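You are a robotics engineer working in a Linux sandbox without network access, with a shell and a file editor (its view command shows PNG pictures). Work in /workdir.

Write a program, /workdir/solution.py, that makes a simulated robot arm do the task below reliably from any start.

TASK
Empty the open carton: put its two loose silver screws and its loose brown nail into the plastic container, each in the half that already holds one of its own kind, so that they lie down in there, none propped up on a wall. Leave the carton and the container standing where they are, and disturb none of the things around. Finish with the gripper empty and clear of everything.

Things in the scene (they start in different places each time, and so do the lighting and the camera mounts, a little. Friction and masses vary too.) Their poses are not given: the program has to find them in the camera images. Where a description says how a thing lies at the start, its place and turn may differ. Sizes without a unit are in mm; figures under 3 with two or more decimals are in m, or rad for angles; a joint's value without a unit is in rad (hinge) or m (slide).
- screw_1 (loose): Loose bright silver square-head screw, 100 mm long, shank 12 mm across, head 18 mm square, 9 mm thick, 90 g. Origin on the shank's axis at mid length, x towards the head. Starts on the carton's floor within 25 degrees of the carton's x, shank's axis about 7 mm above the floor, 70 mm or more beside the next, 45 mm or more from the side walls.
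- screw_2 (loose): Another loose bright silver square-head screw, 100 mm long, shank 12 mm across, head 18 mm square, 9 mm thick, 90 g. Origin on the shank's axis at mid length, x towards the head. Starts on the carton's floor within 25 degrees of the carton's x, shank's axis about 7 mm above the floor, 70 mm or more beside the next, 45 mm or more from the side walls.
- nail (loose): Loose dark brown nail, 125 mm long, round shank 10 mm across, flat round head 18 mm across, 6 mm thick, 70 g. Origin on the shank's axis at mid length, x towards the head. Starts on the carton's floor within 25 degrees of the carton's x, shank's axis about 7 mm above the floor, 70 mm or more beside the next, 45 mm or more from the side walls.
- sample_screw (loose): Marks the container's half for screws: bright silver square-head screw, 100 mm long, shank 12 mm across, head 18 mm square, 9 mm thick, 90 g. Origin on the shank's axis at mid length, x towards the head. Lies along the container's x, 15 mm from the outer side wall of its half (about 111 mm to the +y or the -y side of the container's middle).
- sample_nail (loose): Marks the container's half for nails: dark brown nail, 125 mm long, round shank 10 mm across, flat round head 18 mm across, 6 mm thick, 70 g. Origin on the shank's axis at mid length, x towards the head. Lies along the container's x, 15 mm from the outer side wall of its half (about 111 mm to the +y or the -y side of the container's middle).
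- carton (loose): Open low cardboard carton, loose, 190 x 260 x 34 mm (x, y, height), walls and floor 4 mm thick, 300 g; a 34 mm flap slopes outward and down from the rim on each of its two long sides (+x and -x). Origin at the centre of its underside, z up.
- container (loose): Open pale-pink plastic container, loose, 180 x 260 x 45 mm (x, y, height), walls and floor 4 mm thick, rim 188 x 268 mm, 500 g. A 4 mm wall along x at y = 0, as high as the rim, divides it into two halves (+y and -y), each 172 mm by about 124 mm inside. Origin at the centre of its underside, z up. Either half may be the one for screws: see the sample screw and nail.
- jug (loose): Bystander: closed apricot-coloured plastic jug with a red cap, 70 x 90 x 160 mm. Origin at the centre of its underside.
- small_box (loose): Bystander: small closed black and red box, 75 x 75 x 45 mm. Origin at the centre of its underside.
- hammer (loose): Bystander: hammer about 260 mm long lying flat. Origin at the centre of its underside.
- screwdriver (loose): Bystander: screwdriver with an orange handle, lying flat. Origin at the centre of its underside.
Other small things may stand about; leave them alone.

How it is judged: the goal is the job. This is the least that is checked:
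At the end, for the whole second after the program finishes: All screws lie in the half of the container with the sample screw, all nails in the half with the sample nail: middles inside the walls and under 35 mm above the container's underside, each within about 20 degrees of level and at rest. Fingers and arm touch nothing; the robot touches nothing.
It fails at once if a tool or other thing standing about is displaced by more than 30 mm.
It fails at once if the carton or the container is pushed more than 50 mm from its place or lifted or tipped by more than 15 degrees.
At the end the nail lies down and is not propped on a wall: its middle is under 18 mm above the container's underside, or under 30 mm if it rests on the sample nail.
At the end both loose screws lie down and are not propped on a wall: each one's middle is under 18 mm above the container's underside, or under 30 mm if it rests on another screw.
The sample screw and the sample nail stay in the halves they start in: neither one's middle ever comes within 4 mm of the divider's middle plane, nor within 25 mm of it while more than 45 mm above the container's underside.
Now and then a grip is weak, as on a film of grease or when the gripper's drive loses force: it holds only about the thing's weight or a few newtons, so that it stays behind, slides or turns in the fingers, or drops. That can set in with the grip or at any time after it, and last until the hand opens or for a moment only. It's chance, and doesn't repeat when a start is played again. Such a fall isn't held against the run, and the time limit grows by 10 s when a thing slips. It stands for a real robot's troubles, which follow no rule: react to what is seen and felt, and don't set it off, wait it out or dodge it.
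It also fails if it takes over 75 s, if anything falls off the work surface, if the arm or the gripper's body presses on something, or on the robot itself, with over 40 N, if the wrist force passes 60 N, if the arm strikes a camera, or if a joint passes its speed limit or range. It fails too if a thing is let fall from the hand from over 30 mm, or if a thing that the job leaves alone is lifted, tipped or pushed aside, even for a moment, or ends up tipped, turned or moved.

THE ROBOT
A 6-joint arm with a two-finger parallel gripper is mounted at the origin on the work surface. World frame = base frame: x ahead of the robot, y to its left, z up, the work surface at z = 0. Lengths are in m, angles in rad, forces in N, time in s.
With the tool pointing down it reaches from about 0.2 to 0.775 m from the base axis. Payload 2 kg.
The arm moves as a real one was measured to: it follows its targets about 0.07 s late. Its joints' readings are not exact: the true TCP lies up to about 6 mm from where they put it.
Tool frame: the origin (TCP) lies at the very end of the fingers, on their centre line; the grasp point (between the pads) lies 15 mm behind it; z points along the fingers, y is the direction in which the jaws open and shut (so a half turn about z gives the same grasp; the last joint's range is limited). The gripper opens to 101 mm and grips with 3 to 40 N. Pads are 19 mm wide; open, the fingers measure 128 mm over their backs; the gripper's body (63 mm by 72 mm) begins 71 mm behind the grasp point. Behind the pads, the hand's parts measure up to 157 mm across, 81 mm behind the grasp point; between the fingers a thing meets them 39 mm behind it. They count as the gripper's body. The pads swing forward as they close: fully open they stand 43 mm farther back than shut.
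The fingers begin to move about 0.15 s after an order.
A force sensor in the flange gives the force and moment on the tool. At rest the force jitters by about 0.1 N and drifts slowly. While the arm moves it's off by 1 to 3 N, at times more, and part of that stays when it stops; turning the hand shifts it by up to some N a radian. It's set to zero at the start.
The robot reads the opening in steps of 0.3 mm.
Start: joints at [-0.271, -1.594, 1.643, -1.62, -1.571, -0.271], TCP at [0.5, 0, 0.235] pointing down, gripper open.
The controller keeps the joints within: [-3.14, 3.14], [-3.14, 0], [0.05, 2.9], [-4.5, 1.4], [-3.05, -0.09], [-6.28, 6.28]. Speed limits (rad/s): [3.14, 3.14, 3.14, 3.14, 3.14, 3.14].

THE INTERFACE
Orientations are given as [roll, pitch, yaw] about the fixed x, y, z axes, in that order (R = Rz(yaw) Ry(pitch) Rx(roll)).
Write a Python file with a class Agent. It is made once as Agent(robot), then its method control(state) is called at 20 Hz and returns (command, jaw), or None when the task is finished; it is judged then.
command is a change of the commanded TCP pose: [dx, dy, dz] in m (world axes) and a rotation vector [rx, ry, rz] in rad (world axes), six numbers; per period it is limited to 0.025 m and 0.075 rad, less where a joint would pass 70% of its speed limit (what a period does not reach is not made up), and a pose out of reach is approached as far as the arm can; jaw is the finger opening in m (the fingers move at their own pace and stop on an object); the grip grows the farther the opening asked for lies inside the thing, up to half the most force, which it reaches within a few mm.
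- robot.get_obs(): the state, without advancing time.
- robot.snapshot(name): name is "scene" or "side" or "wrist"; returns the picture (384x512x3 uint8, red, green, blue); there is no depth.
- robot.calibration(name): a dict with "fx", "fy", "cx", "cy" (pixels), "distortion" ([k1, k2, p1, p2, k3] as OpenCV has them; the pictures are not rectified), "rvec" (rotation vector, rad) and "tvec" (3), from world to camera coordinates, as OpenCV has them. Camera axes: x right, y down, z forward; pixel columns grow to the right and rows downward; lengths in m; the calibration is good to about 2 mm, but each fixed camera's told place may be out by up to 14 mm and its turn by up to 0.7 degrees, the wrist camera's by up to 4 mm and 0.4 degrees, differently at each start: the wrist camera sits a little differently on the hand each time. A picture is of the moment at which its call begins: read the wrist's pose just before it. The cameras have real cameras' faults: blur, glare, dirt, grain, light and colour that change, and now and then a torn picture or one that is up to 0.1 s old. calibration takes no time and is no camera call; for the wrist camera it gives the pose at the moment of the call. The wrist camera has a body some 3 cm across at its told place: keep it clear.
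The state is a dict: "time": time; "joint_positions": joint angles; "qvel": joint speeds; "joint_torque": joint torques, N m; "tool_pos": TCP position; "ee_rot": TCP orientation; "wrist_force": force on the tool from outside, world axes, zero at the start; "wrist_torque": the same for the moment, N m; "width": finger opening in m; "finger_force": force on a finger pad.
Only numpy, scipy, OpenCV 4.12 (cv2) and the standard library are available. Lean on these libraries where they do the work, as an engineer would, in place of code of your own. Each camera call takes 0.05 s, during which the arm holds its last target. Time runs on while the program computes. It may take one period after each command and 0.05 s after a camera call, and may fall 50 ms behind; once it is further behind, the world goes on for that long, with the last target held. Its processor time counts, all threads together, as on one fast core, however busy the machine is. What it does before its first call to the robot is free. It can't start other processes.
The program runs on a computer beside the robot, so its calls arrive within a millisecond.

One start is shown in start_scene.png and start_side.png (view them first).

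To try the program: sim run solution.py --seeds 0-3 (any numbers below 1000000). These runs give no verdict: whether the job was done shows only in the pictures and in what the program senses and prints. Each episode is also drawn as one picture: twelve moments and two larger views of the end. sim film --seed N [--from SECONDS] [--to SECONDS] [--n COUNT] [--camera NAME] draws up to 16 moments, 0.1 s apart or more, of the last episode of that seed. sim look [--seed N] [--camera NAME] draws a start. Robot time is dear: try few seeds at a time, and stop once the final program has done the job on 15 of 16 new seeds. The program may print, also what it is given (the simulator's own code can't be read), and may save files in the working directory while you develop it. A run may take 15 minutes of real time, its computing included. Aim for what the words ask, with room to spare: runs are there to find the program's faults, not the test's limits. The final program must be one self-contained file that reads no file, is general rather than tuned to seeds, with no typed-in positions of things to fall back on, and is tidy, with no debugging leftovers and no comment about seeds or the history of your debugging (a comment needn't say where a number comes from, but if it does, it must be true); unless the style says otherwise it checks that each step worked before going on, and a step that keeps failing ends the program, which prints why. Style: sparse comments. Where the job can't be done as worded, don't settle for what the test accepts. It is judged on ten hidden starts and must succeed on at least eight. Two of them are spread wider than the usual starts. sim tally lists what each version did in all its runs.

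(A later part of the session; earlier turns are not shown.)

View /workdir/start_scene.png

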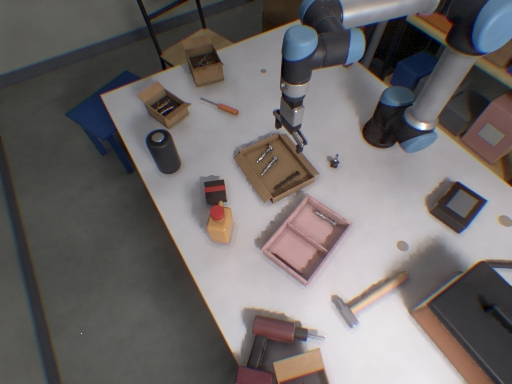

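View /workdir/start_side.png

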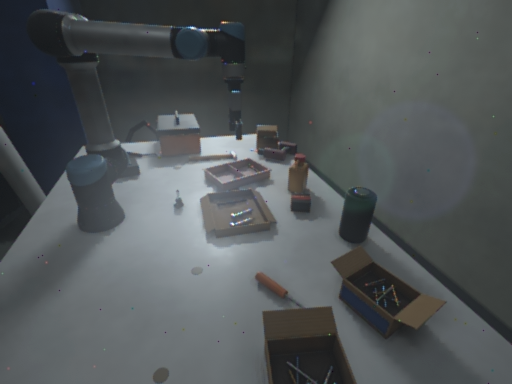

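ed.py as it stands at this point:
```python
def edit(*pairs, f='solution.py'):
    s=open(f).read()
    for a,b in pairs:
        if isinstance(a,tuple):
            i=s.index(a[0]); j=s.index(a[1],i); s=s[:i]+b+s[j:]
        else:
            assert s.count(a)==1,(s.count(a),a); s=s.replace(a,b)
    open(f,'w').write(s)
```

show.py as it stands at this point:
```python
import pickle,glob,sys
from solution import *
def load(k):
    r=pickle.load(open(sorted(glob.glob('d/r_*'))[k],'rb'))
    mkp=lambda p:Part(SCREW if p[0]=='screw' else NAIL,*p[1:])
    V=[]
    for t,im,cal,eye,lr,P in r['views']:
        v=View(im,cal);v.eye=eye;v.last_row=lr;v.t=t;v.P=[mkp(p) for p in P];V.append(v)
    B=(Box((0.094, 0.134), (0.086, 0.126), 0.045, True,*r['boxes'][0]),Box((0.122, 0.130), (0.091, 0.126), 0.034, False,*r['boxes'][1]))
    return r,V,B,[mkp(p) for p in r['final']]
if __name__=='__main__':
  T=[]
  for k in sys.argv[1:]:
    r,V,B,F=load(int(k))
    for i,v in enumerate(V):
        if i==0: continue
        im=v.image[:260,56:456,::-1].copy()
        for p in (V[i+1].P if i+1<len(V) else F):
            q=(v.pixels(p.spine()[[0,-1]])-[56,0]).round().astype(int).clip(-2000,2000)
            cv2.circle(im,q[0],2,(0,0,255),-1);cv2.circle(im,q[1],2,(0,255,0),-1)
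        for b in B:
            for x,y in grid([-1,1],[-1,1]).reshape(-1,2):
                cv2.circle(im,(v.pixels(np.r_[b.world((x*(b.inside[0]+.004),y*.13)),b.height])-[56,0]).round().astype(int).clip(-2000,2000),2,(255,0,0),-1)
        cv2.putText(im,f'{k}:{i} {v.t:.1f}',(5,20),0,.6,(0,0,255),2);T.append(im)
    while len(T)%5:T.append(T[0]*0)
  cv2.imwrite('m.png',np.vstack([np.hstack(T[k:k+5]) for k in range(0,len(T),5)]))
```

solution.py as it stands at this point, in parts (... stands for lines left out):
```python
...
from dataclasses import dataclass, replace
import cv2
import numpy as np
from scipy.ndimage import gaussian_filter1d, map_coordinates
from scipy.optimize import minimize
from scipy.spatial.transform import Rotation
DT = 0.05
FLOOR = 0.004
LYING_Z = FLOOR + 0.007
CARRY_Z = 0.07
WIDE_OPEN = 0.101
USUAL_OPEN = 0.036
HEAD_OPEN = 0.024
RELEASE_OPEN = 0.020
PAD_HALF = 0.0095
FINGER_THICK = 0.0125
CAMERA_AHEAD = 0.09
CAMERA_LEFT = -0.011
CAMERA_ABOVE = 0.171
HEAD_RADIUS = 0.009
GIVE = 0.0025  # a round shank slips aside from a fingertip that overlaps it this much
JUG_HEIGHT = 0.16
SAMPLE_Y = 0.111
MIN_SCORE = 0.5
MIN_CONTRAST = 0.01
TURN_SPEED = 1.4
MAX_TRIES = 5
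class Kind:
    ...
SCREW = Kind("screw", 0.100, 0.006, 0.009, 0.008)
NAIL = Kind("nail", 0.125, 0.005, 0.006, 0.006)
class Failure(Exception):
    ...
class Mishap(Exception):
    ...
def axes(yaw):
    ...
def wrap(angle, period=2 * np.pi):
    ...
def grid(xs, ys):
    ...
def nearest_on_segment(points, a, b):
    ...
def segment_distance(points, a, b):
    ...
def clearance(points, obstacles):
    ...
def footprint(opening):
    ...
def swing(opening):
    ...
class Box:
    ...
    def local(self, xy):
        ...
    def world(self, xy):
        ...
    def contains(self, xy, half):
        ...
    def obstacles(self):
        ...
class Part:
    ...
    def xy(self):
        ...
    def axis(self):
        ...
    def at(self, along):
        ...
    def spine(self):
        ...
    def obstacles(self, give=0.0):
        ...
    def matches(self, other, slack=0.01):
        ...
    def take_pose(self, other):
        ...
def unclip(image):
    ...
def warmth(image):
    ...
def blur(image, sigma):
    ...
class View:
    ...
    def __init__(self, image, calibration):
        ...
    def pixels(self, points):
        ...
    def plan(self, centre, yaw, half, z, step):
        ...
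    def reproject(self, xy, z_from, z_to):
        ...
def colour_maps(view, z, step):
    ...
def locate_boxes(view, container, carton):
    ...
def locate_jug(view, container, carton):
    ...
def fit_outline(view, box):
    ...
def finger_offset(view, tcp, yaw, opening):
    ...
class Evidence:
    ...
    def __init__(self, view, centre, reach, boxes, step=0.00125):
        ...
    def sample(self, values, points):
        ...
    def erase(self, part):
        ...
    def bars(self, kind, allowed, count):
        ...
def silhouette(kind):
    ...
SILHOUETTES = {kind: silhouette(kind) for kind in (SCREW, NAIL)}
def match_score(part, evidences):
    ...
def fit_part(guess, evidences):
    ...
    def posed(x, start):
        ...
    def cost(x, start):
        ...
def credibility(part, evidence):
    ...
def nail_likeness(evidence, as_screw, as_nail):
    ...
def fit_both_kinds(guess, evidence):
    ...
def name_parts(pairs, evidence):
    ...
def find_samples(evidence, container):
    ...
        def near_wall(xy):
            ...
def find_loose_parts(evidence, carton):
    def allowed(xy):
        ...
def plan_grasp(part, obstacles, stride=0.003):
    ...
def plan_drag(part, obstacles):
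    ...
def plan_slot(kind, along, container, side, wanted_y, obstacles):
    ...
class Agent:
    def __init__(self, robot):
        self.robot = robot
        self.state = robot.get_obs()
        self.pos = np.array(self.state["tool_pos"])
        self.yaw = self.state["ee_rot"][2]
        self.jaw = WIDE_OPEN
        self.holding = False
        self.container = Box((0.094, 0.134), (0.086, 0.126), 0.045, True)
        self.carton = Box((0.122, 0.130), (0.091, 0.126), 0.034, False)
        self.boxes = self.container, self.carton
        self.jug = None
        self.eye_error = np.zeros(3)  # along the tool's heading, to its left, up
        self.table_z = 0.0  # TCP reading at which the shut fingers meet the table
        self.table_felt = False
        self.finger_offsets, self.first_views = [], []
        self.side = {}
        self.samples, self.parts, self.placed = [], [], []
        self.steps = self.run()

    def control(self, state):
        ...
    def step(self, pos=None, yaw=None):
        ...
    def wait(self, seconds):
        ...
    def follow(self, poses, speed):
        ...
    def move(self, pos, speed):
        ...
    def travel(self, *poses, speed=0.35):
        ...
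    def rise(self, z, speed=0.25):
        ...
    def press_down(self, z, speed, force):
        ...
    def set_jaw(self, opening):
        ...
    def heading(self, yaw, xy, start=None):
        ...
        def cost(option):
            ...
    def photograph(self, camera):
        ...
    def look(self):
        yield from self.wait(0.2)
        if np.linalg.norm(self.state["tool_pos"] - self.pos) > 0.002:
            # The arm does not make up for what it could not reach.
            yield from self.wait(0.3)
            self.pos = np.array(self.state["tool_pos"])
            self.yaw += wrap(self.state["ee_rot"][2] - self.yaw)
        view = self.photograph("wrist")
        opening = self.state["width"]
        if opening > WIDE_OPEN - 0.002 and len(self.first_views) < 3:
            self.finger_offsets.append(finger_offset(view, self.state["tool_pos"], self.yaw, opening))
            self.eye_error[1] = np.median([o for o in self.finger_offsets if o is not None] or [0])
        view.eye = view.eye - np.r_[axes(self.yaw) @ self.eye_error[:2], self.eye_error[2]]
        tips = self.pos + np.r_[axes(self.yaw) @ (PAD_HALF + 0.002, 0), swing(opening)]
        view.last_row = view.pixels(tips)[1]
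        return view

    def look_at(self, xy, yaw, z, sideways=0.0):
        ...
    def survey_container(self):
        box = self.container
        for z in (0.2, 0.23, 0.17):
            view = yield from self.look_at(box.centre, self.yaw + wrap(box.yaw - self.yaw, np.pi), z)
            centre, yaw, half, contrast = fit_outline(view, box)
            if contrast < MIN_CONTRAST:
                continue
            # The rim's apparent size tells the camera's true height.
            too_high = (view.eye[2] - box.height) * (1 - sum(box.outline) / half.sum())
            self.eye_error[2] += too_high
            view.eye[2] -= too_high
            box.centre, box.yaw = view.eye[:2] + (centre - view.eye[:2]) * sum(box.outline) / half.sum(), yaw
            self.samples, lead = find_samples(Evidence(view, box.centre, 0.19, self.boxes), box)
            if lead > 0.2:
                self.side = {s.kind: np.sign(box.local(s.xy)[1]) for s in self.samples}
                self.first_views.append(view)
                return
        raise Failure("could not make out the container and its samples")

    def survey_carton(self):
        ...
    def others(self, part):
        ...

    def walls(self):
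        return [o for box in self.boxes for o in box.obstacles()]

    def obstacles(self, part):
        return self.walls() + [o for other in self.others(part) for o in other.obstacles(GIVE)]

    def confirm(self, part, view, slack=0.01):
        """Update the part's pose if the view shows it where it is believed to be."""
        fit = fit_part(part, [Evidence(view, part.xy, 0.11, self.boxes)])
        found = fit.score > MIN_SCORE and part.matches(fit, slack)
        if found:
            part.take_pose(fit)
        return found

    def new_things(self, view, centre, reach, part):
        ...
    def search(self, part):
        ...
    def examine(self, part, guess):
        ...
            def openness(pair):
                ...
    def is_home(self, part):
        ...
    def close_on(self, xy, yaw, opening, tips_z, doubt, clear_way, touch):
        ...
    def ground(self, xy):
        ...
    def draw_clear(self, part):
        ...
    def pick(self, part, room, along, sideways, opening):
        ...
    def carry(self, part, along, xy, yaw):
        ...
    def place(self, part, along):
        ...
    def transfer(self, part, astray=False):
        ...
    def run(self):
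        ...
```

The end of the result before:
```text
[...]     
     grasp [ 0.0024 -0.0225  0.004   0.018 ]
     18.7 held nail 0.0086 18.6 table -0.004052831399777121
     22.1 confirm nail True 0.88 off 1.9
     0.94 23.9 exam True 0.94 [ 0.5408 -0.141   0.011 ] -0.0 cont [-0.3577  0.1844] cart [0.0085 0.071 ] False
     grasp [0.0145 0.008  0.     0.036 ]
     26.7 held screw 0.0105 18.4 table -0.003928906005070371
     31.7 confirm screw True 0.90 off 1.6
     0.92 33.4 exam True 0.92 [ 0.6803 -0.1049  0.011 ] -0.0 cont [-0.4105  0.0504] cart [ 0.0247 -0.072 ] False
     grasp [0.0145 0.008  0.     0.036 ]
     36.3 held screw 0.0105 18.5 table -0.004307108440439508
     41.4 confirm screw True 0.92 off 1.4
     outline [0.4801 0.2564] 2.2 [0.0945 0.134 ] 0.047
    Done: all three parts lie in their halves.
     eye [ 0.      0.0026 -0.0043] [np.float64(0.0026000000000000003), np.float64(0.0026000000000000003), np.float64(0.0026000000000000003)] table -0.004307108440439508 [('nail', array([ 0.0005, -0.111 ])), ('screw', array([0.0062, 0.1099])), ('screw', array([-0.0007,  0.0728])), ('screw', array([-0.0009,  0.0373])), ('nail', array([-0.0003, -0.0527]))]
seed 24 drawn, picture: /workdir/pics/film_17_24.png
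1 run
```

```bash
cd /workdir; cat > e7.py <<'E'
from ed import edit
edit(
('def confirm(self, part, view, slack=0.01):','def confirm(self, part, view):'),
('part.matches(fit, slack)','part.matches(fit)'),
("        self.eye_error = np.zeros(3)  # along the tool's heading, to its left, up\n","        self.eye_left = self.eye_up = 0.0  # errors of the wrist camera's told place\n"),
('self.eye_error[1] = ','self.eye_left = '),
('view.eye = view.eye - np.r_[axes(self.yaw) @ self.eye_error[:2], self.eye_error[2]]','view.eye = view.eye - np.r_[self.eye_left * axes(self.yaw)[:, 1], self.eye_up]'),
('self.eye_error[2] += too_high','self.eye_up += too_high'),
)
E
python3 e7.py; sed -i 's/s.eye_error/s.eye_left,s.eye_up/' devtail.py; sim run solution.py --seeds 1000-1007
```

```text
seed 1000: ran (41.26 s, 0.76 s of it while the program computed)
  peaks (forces smoothed over 0.04 s; joint_speed as a share of its limit): {'wrist_N': 21.99, 'joint_speed': 0.45}
  printed:
    Done: all three parts lie in their halves.
seed 1001: ran (36.79 s, 0.79 s of it while the program computed)
  peaks (forces smoothed over 0.04 s; joint_speed as a share of its limit): {'wrist_N': 16.56, 'joint_speed': 0.59}
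  printed:
    Done: all three parts lie in their halves.
seed 1002: ran (41.19 s, 1.34 s of it while the program computed)
  peaks (forces smoothed over 0.04 s; joint_speed as a share of its limit): {'wrist_N': 13.2, 'joint_speed': 0.47}
  printed:
    8.4 s, nail: it slipped from the fingers
    Done: all three parts lie in their halves.
seed 1003: ran (37.93 s, 0.88 s of it while the program computed)
  peaks (forces smoothed over 0.04 s; joint_speed as a share of its limit): {'wrist_N': 17.35, 'joint_speed': 0.62}
  printed:
    Done: all three parts lie in their halves.
seed 1004: ran (41.68 s, 1.18 s of it while the program computed)
  peaks (forces smoothed over 0.04 s; joint_speed as a share of its limit): {'wrist_N': 16.59, 'joint_speed': 0.61}
  printed:
    8.1 s, screw: it slipped from the fingers
    Done: all three parts lie in their halves.
seed 1005: ran (39.53 s, 0.82 s of it while the program computed)
  peaks (forces smoothed over 0.04 s; joint_speed as a share of its limit): {'wrist_N': 19.99, 'joint_speed': 0.49}
  printed:
    Done: all three parts lie in their halves.
seed 1006: ran (35.56 s, 0.81 s of it while the program computed)
  peaks (forces smoothed over 0.04 s; joint_speed as a share of its limit): {'wrist_N': 22.43, 'joint_speed': 0.47}
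  printed:
    Done: all three parts lie in their halves.
seed 1007: ran (36.06 s, 0.86 s of it while the program computed)
  peaks (forces smoothed over 0.04 s; joint_speed as a share of its limit): {'wrist_N': 24.56, 'joint_speed': 0.45}
  printed:
    Done: all three parts lie in their halves.
seed 1000 drawn, picture: /workdir/pics/film_25_1000.png
seed 1001 drawn, picture: /workdir/pics/film_25_1001.png
seed 1002 drawn, picture: /workdir/pics/film_25_1002.png
seed 1003 drawn, picture: /workdir/pics/film_25_1003.png
seed 1004 drawn, picture: /workdir/pics/film_25_1004.png
seed 1005 drawn, picture: /workdir/pics/film_25_1005.png
seed 1006 drawn, picture: /workdir/pics/film_25_1006.png
seed 1007 drawn, picture: /workdir/pics/film_25_1007.png
8 run
```

View /workdir/pics/film_25_1002.png

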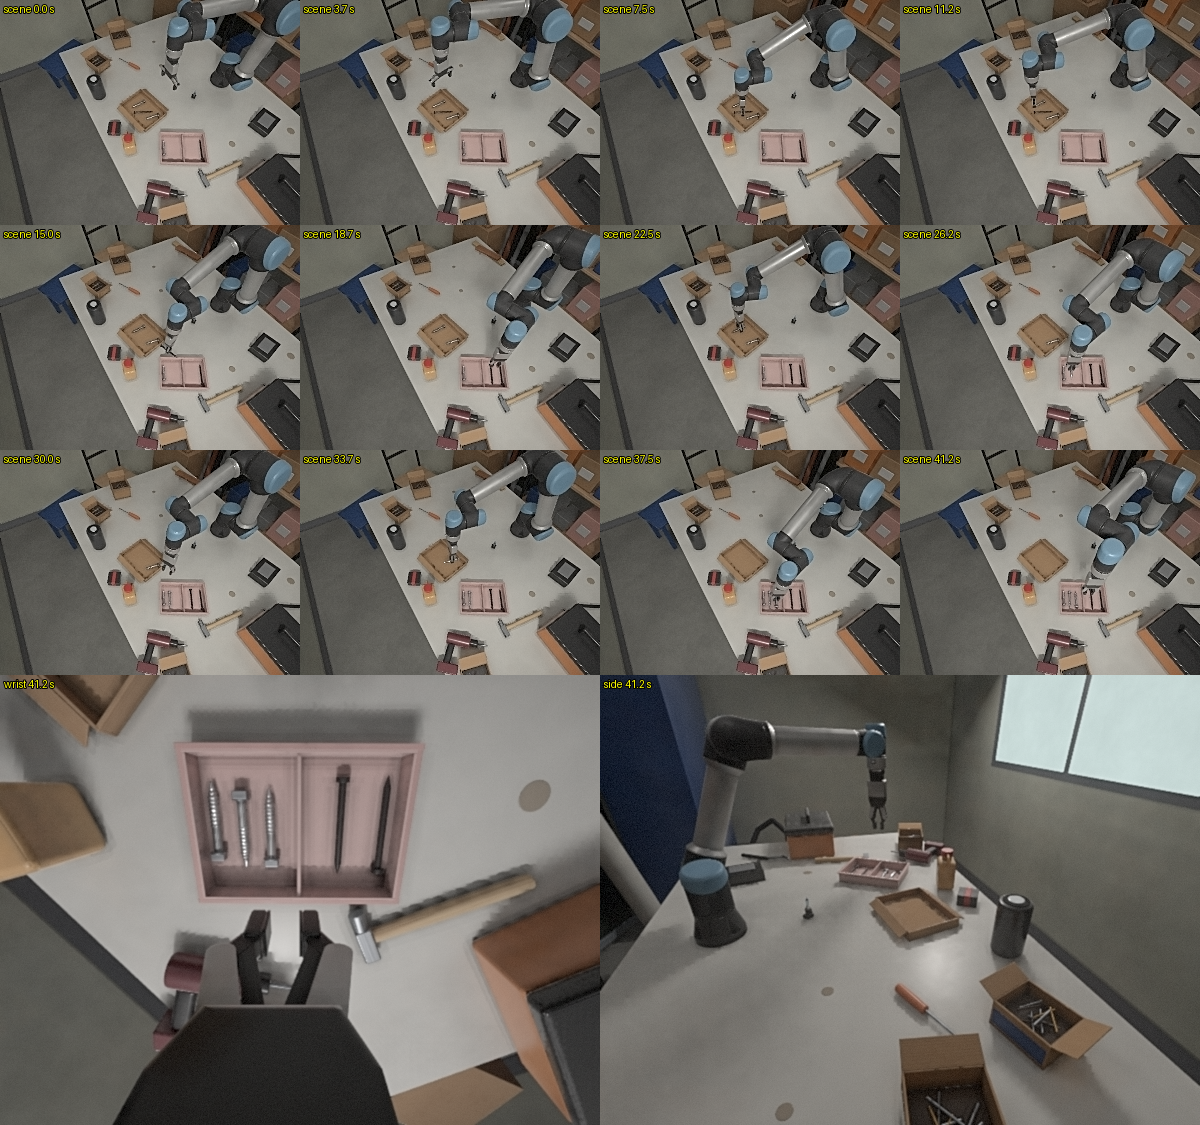

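```bash
cd /workdir; python3 - <<'E'
from show import *
np.set_printoptions(precision=4,suppress=True)
r=load(5)[0]
for st,p,j,h in r['log']:
    if 6.2<st['time']<8.4: print(round(st['time'],2),round(st['tool_pos'][2],4),j,round(st['width'],4),round(st['finger_force'],1),st['wrist_force'].round(1))
E
python3 -c "
import cv2,numpy as np
T=[]
for s in range(1000,1008):
    i=cv2.imread(f'pics/film_25_{s}.png'); a=cv2.resize(i[:225,:300],None,fx=1.5,fy=1.5);b=cv2.resize(i[450:675,900:],None,fx=1.5,fy=1.5)
    T.append(np.hstack([a[:300,50:400],b[:300,50:400],i[675:975,130:480]]))
cv2.imwrite('m.png',np.vstack([np.hstack(T[k:k+2]) for k in range(0,8,2)]))"
```

View /workdir/m.png

```text
6.22 0.0102 0.036 0.036 0.0 [-5.9 -0.5 -0.3]
6.28 0.0088 0.036 0.036 0.0 [-5.9 -0.4  0.5]
6.33 0.0085 0.036 0.036 0.0 [-5.8 -0.2  0.5]
6.38 0.0086 0.036 0.036 0.0 [-5.9 -0.2  0.8]
6.42 0.0082 0.036 0.036 0.0 [-6.2 -0.4  0.6]
6.47 0.0074 0.036 0.036 0.0 [-6.3 -0.8  0.3]
6.53 0.0067 0.036 0.036 0.0 [-6.7 -0.8 -0.1]
6.58 0.006 0.036 0.036 0.0 [-6.1 -0.6  0. ]
6.62 0.0052 0.036 0.036 0.0 [-6.1 -1.2 -0. ]
6.67 0.0044 0.036 0.036 0.0 [-6.2 -0.7  0. ]
6.72 0.0037 0.036 0.036 0.0 [-5.4 -0.4  0.1]
6.78 0.0029 0.036 0.036 0.0 [-5.5 -0.6  0.3]
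6.83 0.0022 0.036 0.036 0.0 [-5.6 -0.5  0.2]
6.88 0.0014 0.036 0.036 0.0 [-5.5 -0.6  0.4]
6.92 0.0007 0.036 0.036 0.0 [-5.6 -0.6  0.7]
6.97 -0.0001 0.036 0.036 0.0 [-5.7 -0.6  0.6]
7.03 -0.0008 0.036 0.036 0.0 [-6.2 -0.6  0.7]
7.08 -0.0015 0.036 0.036 0.0 [-6.5 -0.5  0.5]
7.12 -0.0023 0.036 0.036 0.0 [-6.2 -0.9  0.9]
7.17 -0.0031 0.036 0.036 0.0 [-6.2 -1.3  1. ]
7.22 -0.0038 0.036 0.036 0.0 [-6.2 -1.   0.7]
7.28 -0.0042 0.036 0.036 8.4 [-11.8  -1.2  17.7]
7.33 -0.0042 0.036 0.0364 7.4 [-12.2  -0.9  15.7]
7.38 -0.0034 0.036 0.036 0.0 [-5.9 -1.  -1. ]
7.42 -0.0009 0.0 0.036 0.0 [-5.3 -0.1  1.2]
7.47 0.0005 0.0 0.036 0.0 [-5.7 -0.9  0.2]
7.53 0.0007 0.0 0.036 0.0 [-5.7 -1.  -0.1]
7.58 0.0006 0.0 0.0309 0.0 [-5.7 -1.1 -0.2]
7.62 0.0005 0.0 0.0246 0.0 [-5.6 -1.  -0.1]
7.67 0.0005 0.0 0.0182 0.0 [-5.5 -1.  -0.2]
7.72 0.0005 0.0 0.0118 0.5 [-5.6 -1.2  0.6]
7.78 0.0007 0.0 0.0105 18.8 [-5.8 -1.4  2.1]
7.83 0.0007 0.0 0.0105 18.8 [-5.7 -1.4  1.9]
7.88 0.0007 0.0 0.0105 18.8 [-5.9 -1.2  1.9]
7.92 0.0007 0.0 0.0105 18.8 [-5.5 -1.3  1.8]
7.97 0.0007 0.0 0.0115 6.8 [-5.8 -1.  -0.9]
8.03 0.0013 0.0 0.0118 2.9 [-5.7 -1.1 -1.6]
8.07 0.0039 0.0 0.0118 2.4 [-6.1 -1.5 -1.9]
8.12 0.0093 0.0 0.0115 0.1 [-6.4 -1.5 -1.4]
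8.18 0.0171 0.0 0.0019 0.0 [-4.9 -1.3 -0.9]
8.22 0.0255 0.0 0.0 0.0 [-5.3 -0.6  2.2]
8.28 0.0298 0.0 0.0 0.0 [-5.6 -0.3 -0.3]
8.32 0.0332 0.0 -0.0 0.0 [-6.2 -0.7 -1.6]
8.38 0.0395 0.0 -0.0 0.0 [-6.7 -1.  -1.8]
```

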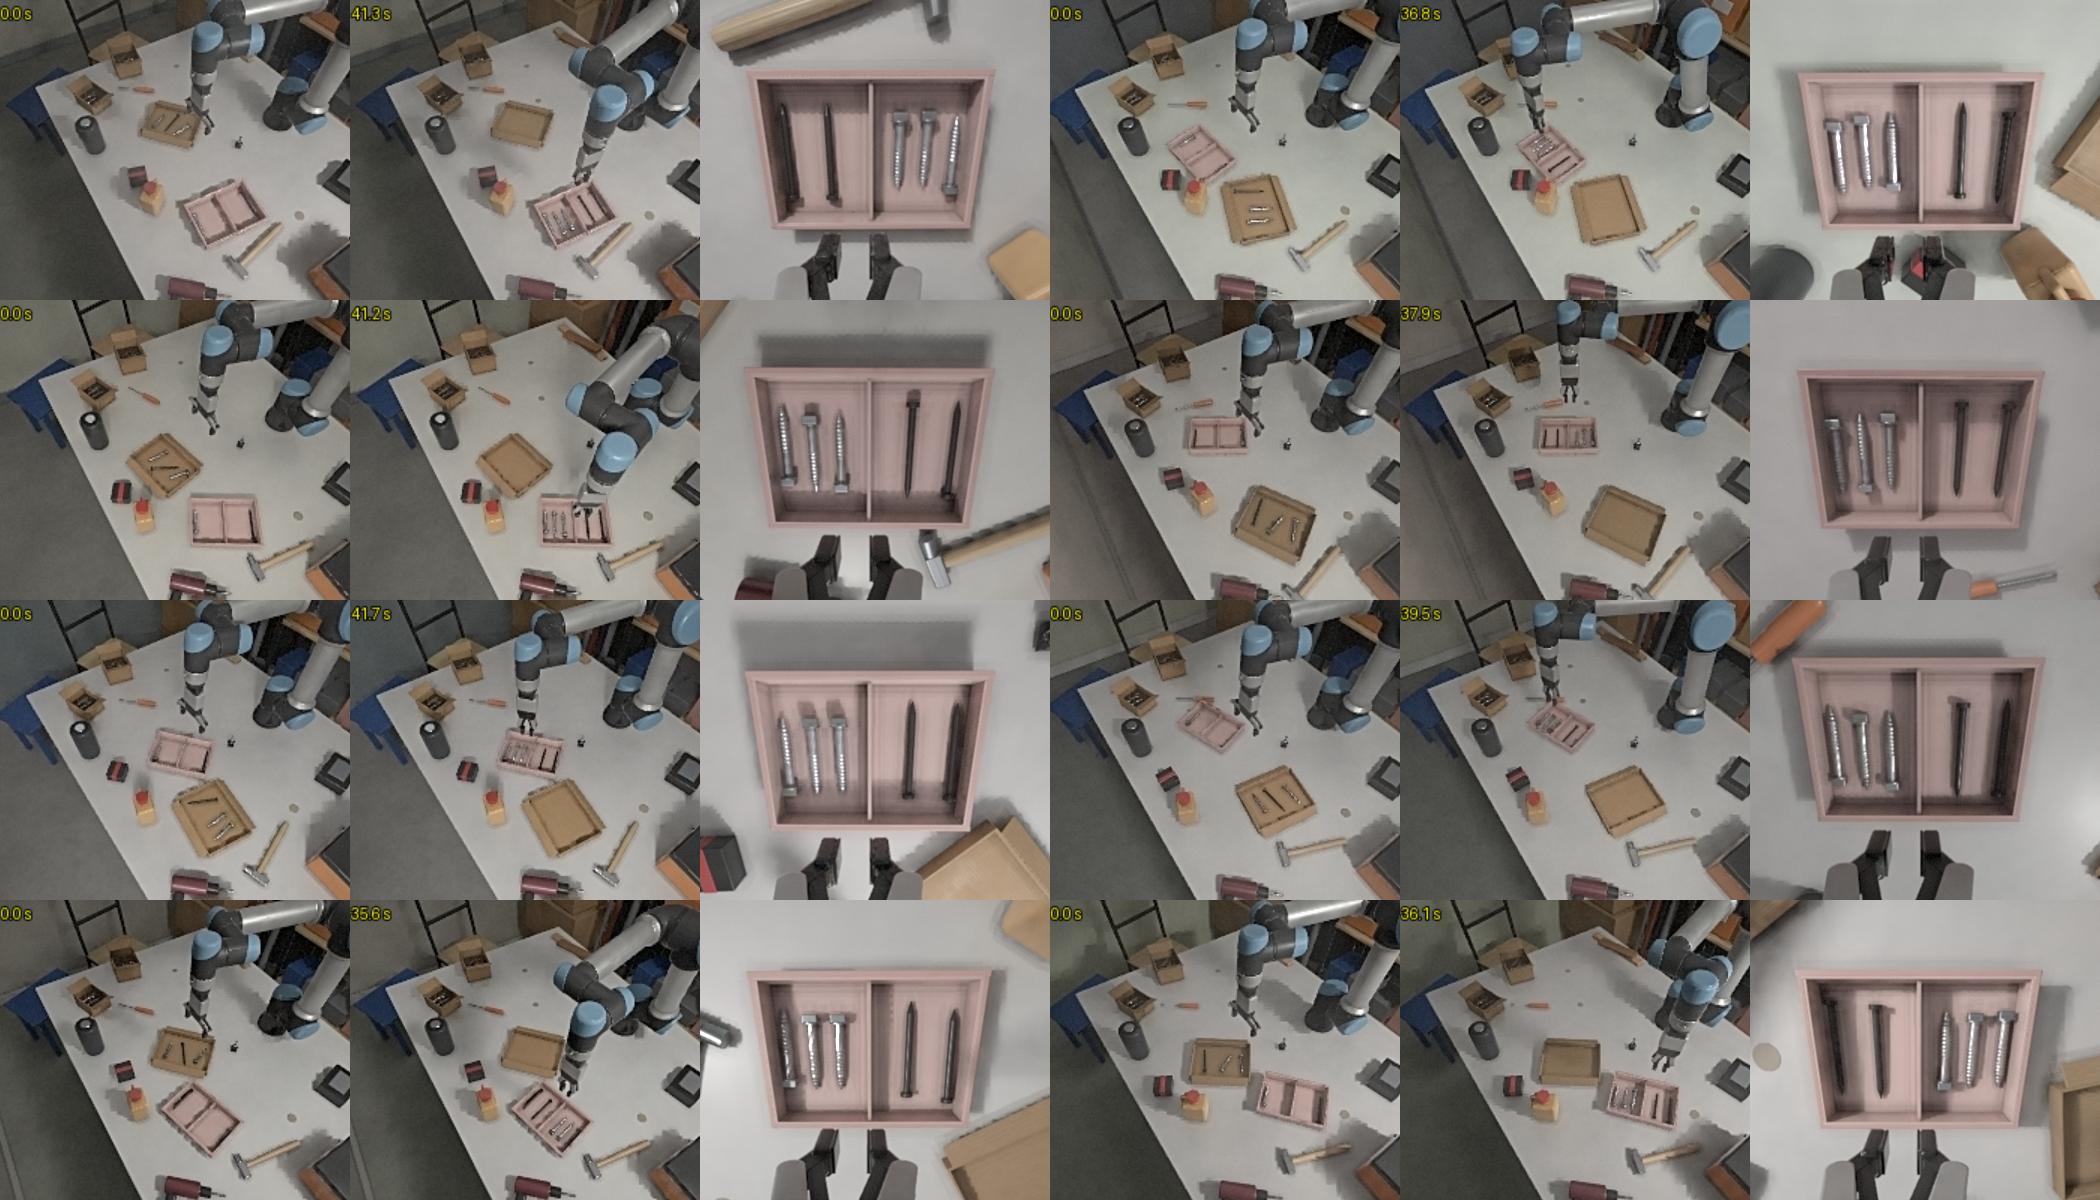

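```bash
cd /workdir; sim run solution.py --seeds 1008-1015 | grep -v drawn; python3 -c "
import cv2,numpy as np,glob
T=[]
for s in range(1008,1016):
    i=cv2.imread(glob.glob(f'pics/film_*_{s}.png')[0]); a=cv2.resize(i[:225,:300],None,fx=1.5,fy=1.5);b=cv2.resize(i[450:675,900:],None,fx=1.5,fy=1.5)
    T.append(np.hstack([a[:300,50:400],b[:300,50:400],i[675:975,130:480]]))
cv2.imwrite('m.png',np.vstack([np.hstack(T[k:k+2]) for k in range(0,8,2)]))"; sim tally
```

View /workdir/m.png

```text
seed 1008: ran (36.56 s, 0.81 s of it while the program computed)
  peaks (forces smoothed over 0.04 s; joint_speed as a share of its limit): {'wrist_N': 21.96, 'joint_speed': 0.63}
  printed:
    Done: all three parts lie in their halves.
seed 1009: ran (36.83 s, 0.82 s of it while the program computed)
  peaks (forces smoothed over 0.04 s; joint_speed as a share of its limit): {'wrist_N': 22.62, 'joint_speed': 0.45}
  printed:
    Done: all three parts lie in their halves.
seed 1010: ran (36.23 s, 0.88 s of it while the program computed)
  peaks (forces smoothed over 0.04 s; joint_speed as a share of its limit): {'wrist_N': 17.11, 'joint_speed': 0.45}
  printed:
    Done: all three parts lie in their halves.
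seed 1011: ran (38.83 s, 0.83 s of it while the program computed)
  peaks (forces smoothed over 0.04 s; joint_speed as a share of its limit): {'wrist_N': 19.97, 'joint_speed': 0.62}
  printed:
    Done: all three parts lie in their halves.
seed 1012: ran (38.58 s, 0.78 s of it while the program computed)
  peaks (forces smoothed over 0.04 s; joint_speed as a share of its limit): {'wrist_N': 19.37, 'joint_speed': 0.51}
  printed:
    Done: all three parts lie in their halves.
seed 1013: ran (42.86 s, 1.26 s of it while the program computed)
  peaks (forces smoothed over 0.04 s; joint_speed as a share of its limit): {'wrist_N': 11.24, 'joint_speed': 0.46}
  printed:
    19.0 s, screw: it slipped from the fingers
    Done: all three parts lie in their halves.
seed 1014: ran (45.05 s, 1.7 s of it while the program computed)
  peaks (forces smoothed over 0.04 s; joint_speed as a share of its limit): {'wrist_N': 23.05, 'joint_speed': 0.49}
  printed:
    26.6 s, nail: it slipped from the fingers
    31.9 s, nail: it slipped from the fingers
    Done: all three parts lie in their halves.
seed 1015: ran (38.32 s, 0.77 s of it while the program computed)
  peaks (forces smoothed over 0.04 s; joint_speed as a share of its limit): {'wrist_N': 18.81, 'joint_speed': 0.59}
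  printed:
    Done: all three parts lie in their halves.
8 run
version 1, probe.py: 1 runs, on seeds 0; peak wrist force 0 N, highest fall 0 mm, largest shift of a thing to be left alone 0 mm
version 2, exp.py: 1 runs, on seeds 0; peak wrist force 25 N, highest fall 17 mm, largest shift of a thing to be left alone 0 mm
version 3, dev.py: 3 runs, on seeds 18,24,29; peak wrist force 22 N, highest fall 0 mm, largest shift of a thing to be left alone 8 mm
version 4, dev.py: 3 runs, on seeds 1,6,20; peak wrist force 27 N, highest fall 68 mm, largest shift of a thing to be left alone 67 mm
version 5, dev.py: 2 runs, on seeds 1,20; peak wrist force 24 N, highest fall 43 mm, largest shift of a thing to be left alone 0 mm
version 6, dev.py: 3 runs, on seeds 1,8,20; peak wrist force 28 N, highest fall 43 mm, largest shift of a thing to be left alone 1 mm
version 7, dev.py: 3 runs, on seeds 14,24,27; peak wrist force 24 N, highest fall 51 mm, largest shift of a thing to be left alone 3 mm
version 8, dev.py: 1 runs, on seeds 24; peak wrist force 19 N, highest fall 13 mm, largest shift of a thing to be left alone 0 mm
version 9, solution.py as it stands: 16 runs, on seeds 1000-1015; peak wrist force 25 N, highest fall 20 mm, largest shift of a thing to be left alone 1 mm
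```

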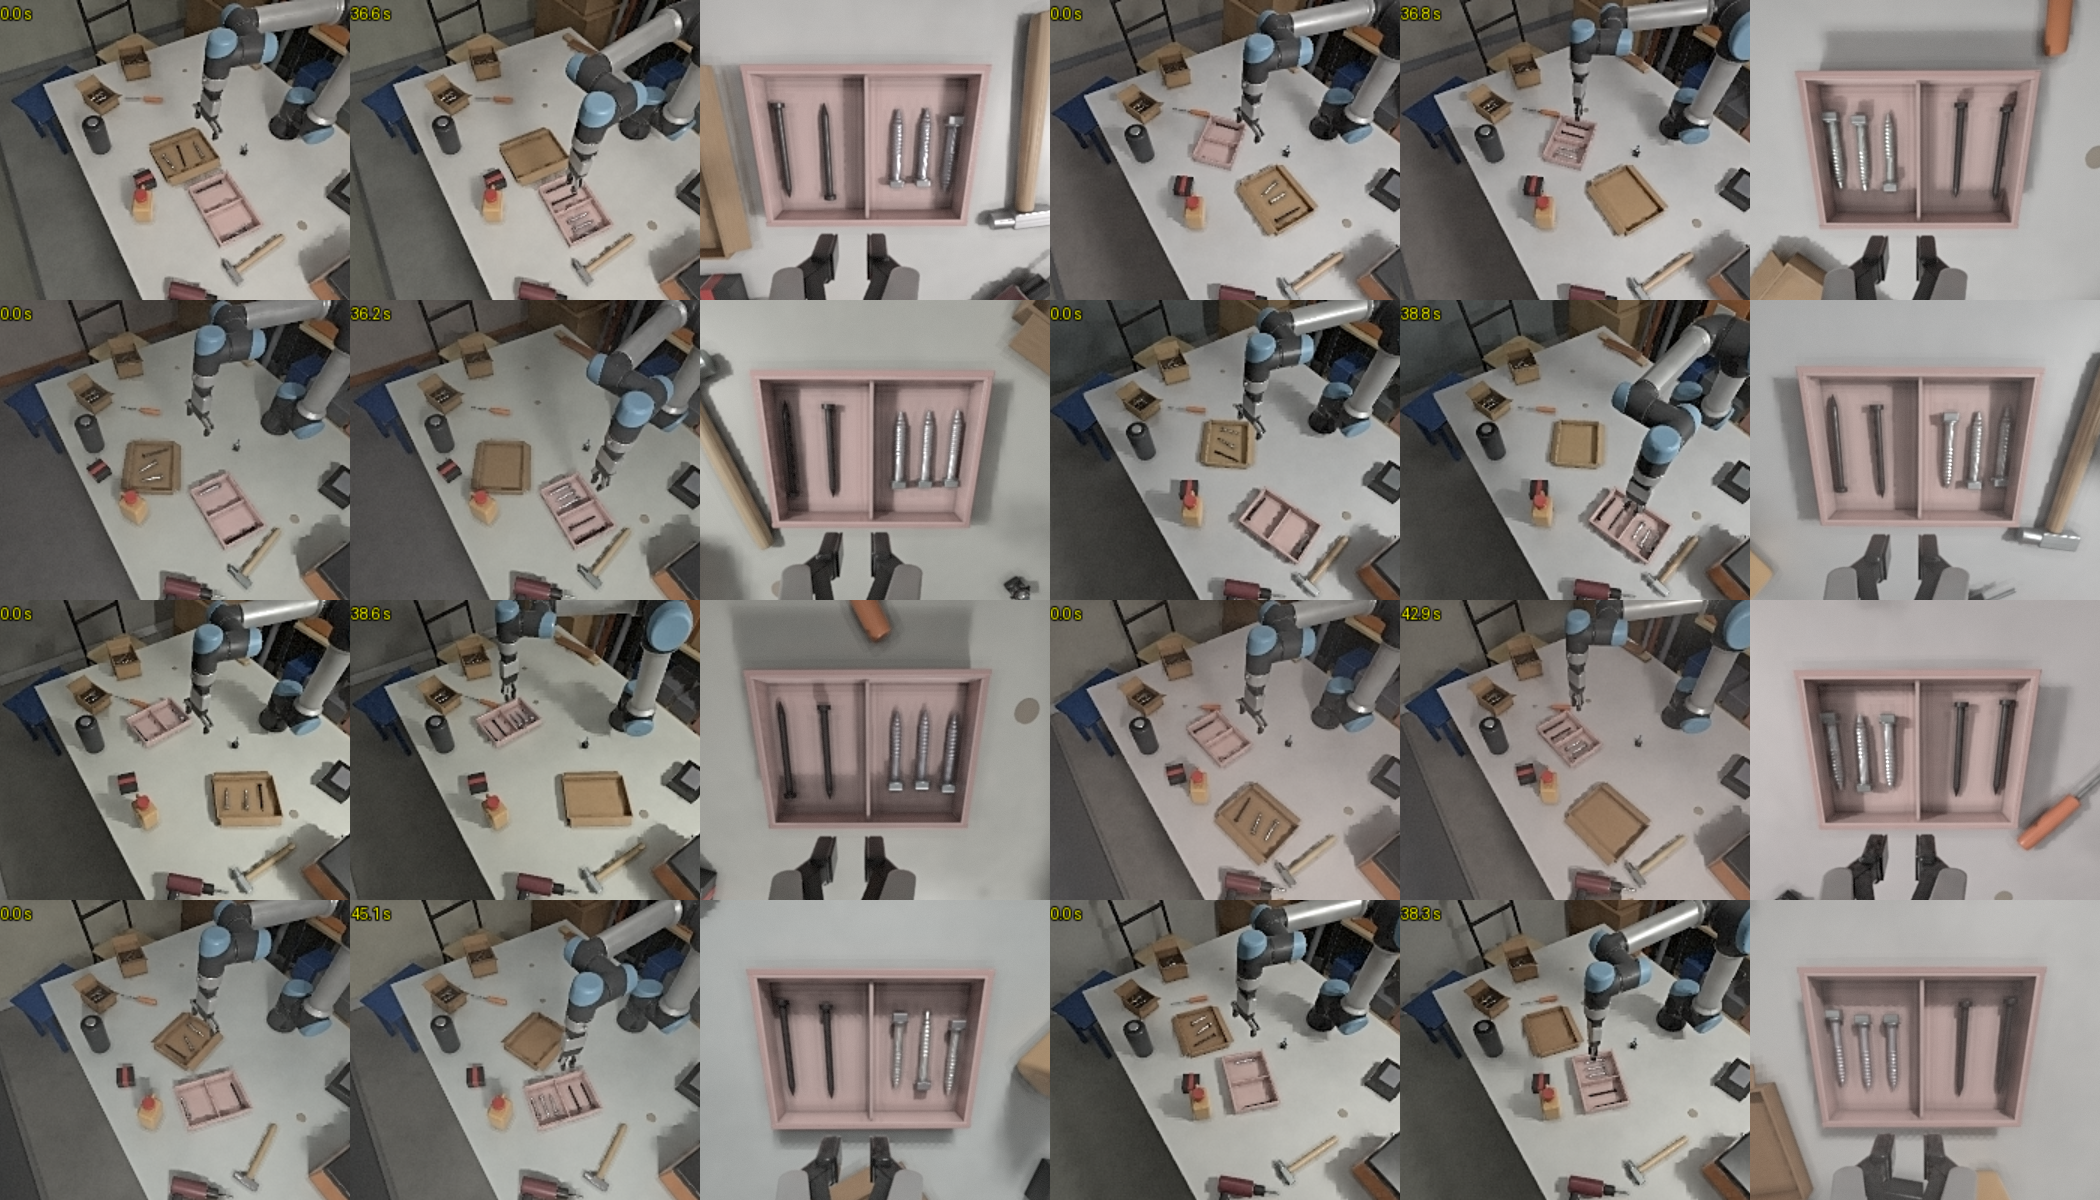

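```bash
cd /workdir; grep -nE "open\(|pickle|seed|print\(|#" solution.py; wc -l solution.py; python3 - <<'E'
import ast,re
s=open('solution.py').read();t=ast.parse(s)
names=[n.name for n in ast.walk(t) if isinstance(n,(ast.FunctionDef,ast.ClassDef))]+re.findall(r'^([A-Z_]+) =',s,re.M)
print('unused:',[n for n in names if len(re.findall(r'\b'+n+r'\b',s))<2])
E
rm -f e[1-7].py t[1-8].py ed.py exp.py probe.py vis.py dev.py m.png m2.png
```

```text
24:GIVE = 0.0025  # a round shank slips aside from a fingertip that overlaps it this much
39:    balance: float  # from the middle towards the head
54:# ---------------------------------------------------------------- geometry
88:def footprint(opening):
102:    outline: tuple  # half sizes, rim or flaps included
132:    yaw: float  # towards the head
133:    pitch: float = 0.0  # positive with the head up
165:# ------------------------------------------------------------------ vision
309:        # Threads vary in both directions, unlike the edges of walls.
320:        # On brown card colour alone shows the nail, and darkness would add the walls' shadows.
476:# ---------------------------------------------------------------- planning
486:            outline = footprint(opening) + grid([0.0], sideways)
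498:    outline = footprint(HEAD_OPEN) @ axes(part.yaw + np.pi / 2).T
524:    fingers = np.vstack([footprint(RELEASE_OPEN)[::2] + (k * along, 0) for k in (-1, 1)])
537:# ------------------------------------------------------------------- robot
551:        self.eye_left = self.eye_up = 0.0  # errors of the wrist camera's told place
552:        self.table_z = 0.0  # TCP reading at which the shut fingers meet the table
564:            print(f"Stopped: {failure}")
567:    # motion
643:    # seeing
654:            # The arm does not make up for what it could not reach.
686:            # The rim's apparent size tells the camera's true height.
706:            # The flaps' edges hang lower than the rim.
801:    # handling
814:        # The pads swing forward as they close.
846:        # Outside the boxes there may be things that are not modelled.
870:                # Turn where the part's ends stay over the carton.
888:        # A part that hangs askew turns level as it is pressed on the floor.
922:                print(f"{self.state['time']:.1f} s, {part.kind.name}: {mishap}")
942:            # The far half first, so that nothing is carried over parts already placed.
957:        print("Done: all three parts lie in their halves.")
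957 solution.py
unused: ['Agent', 'control']
```

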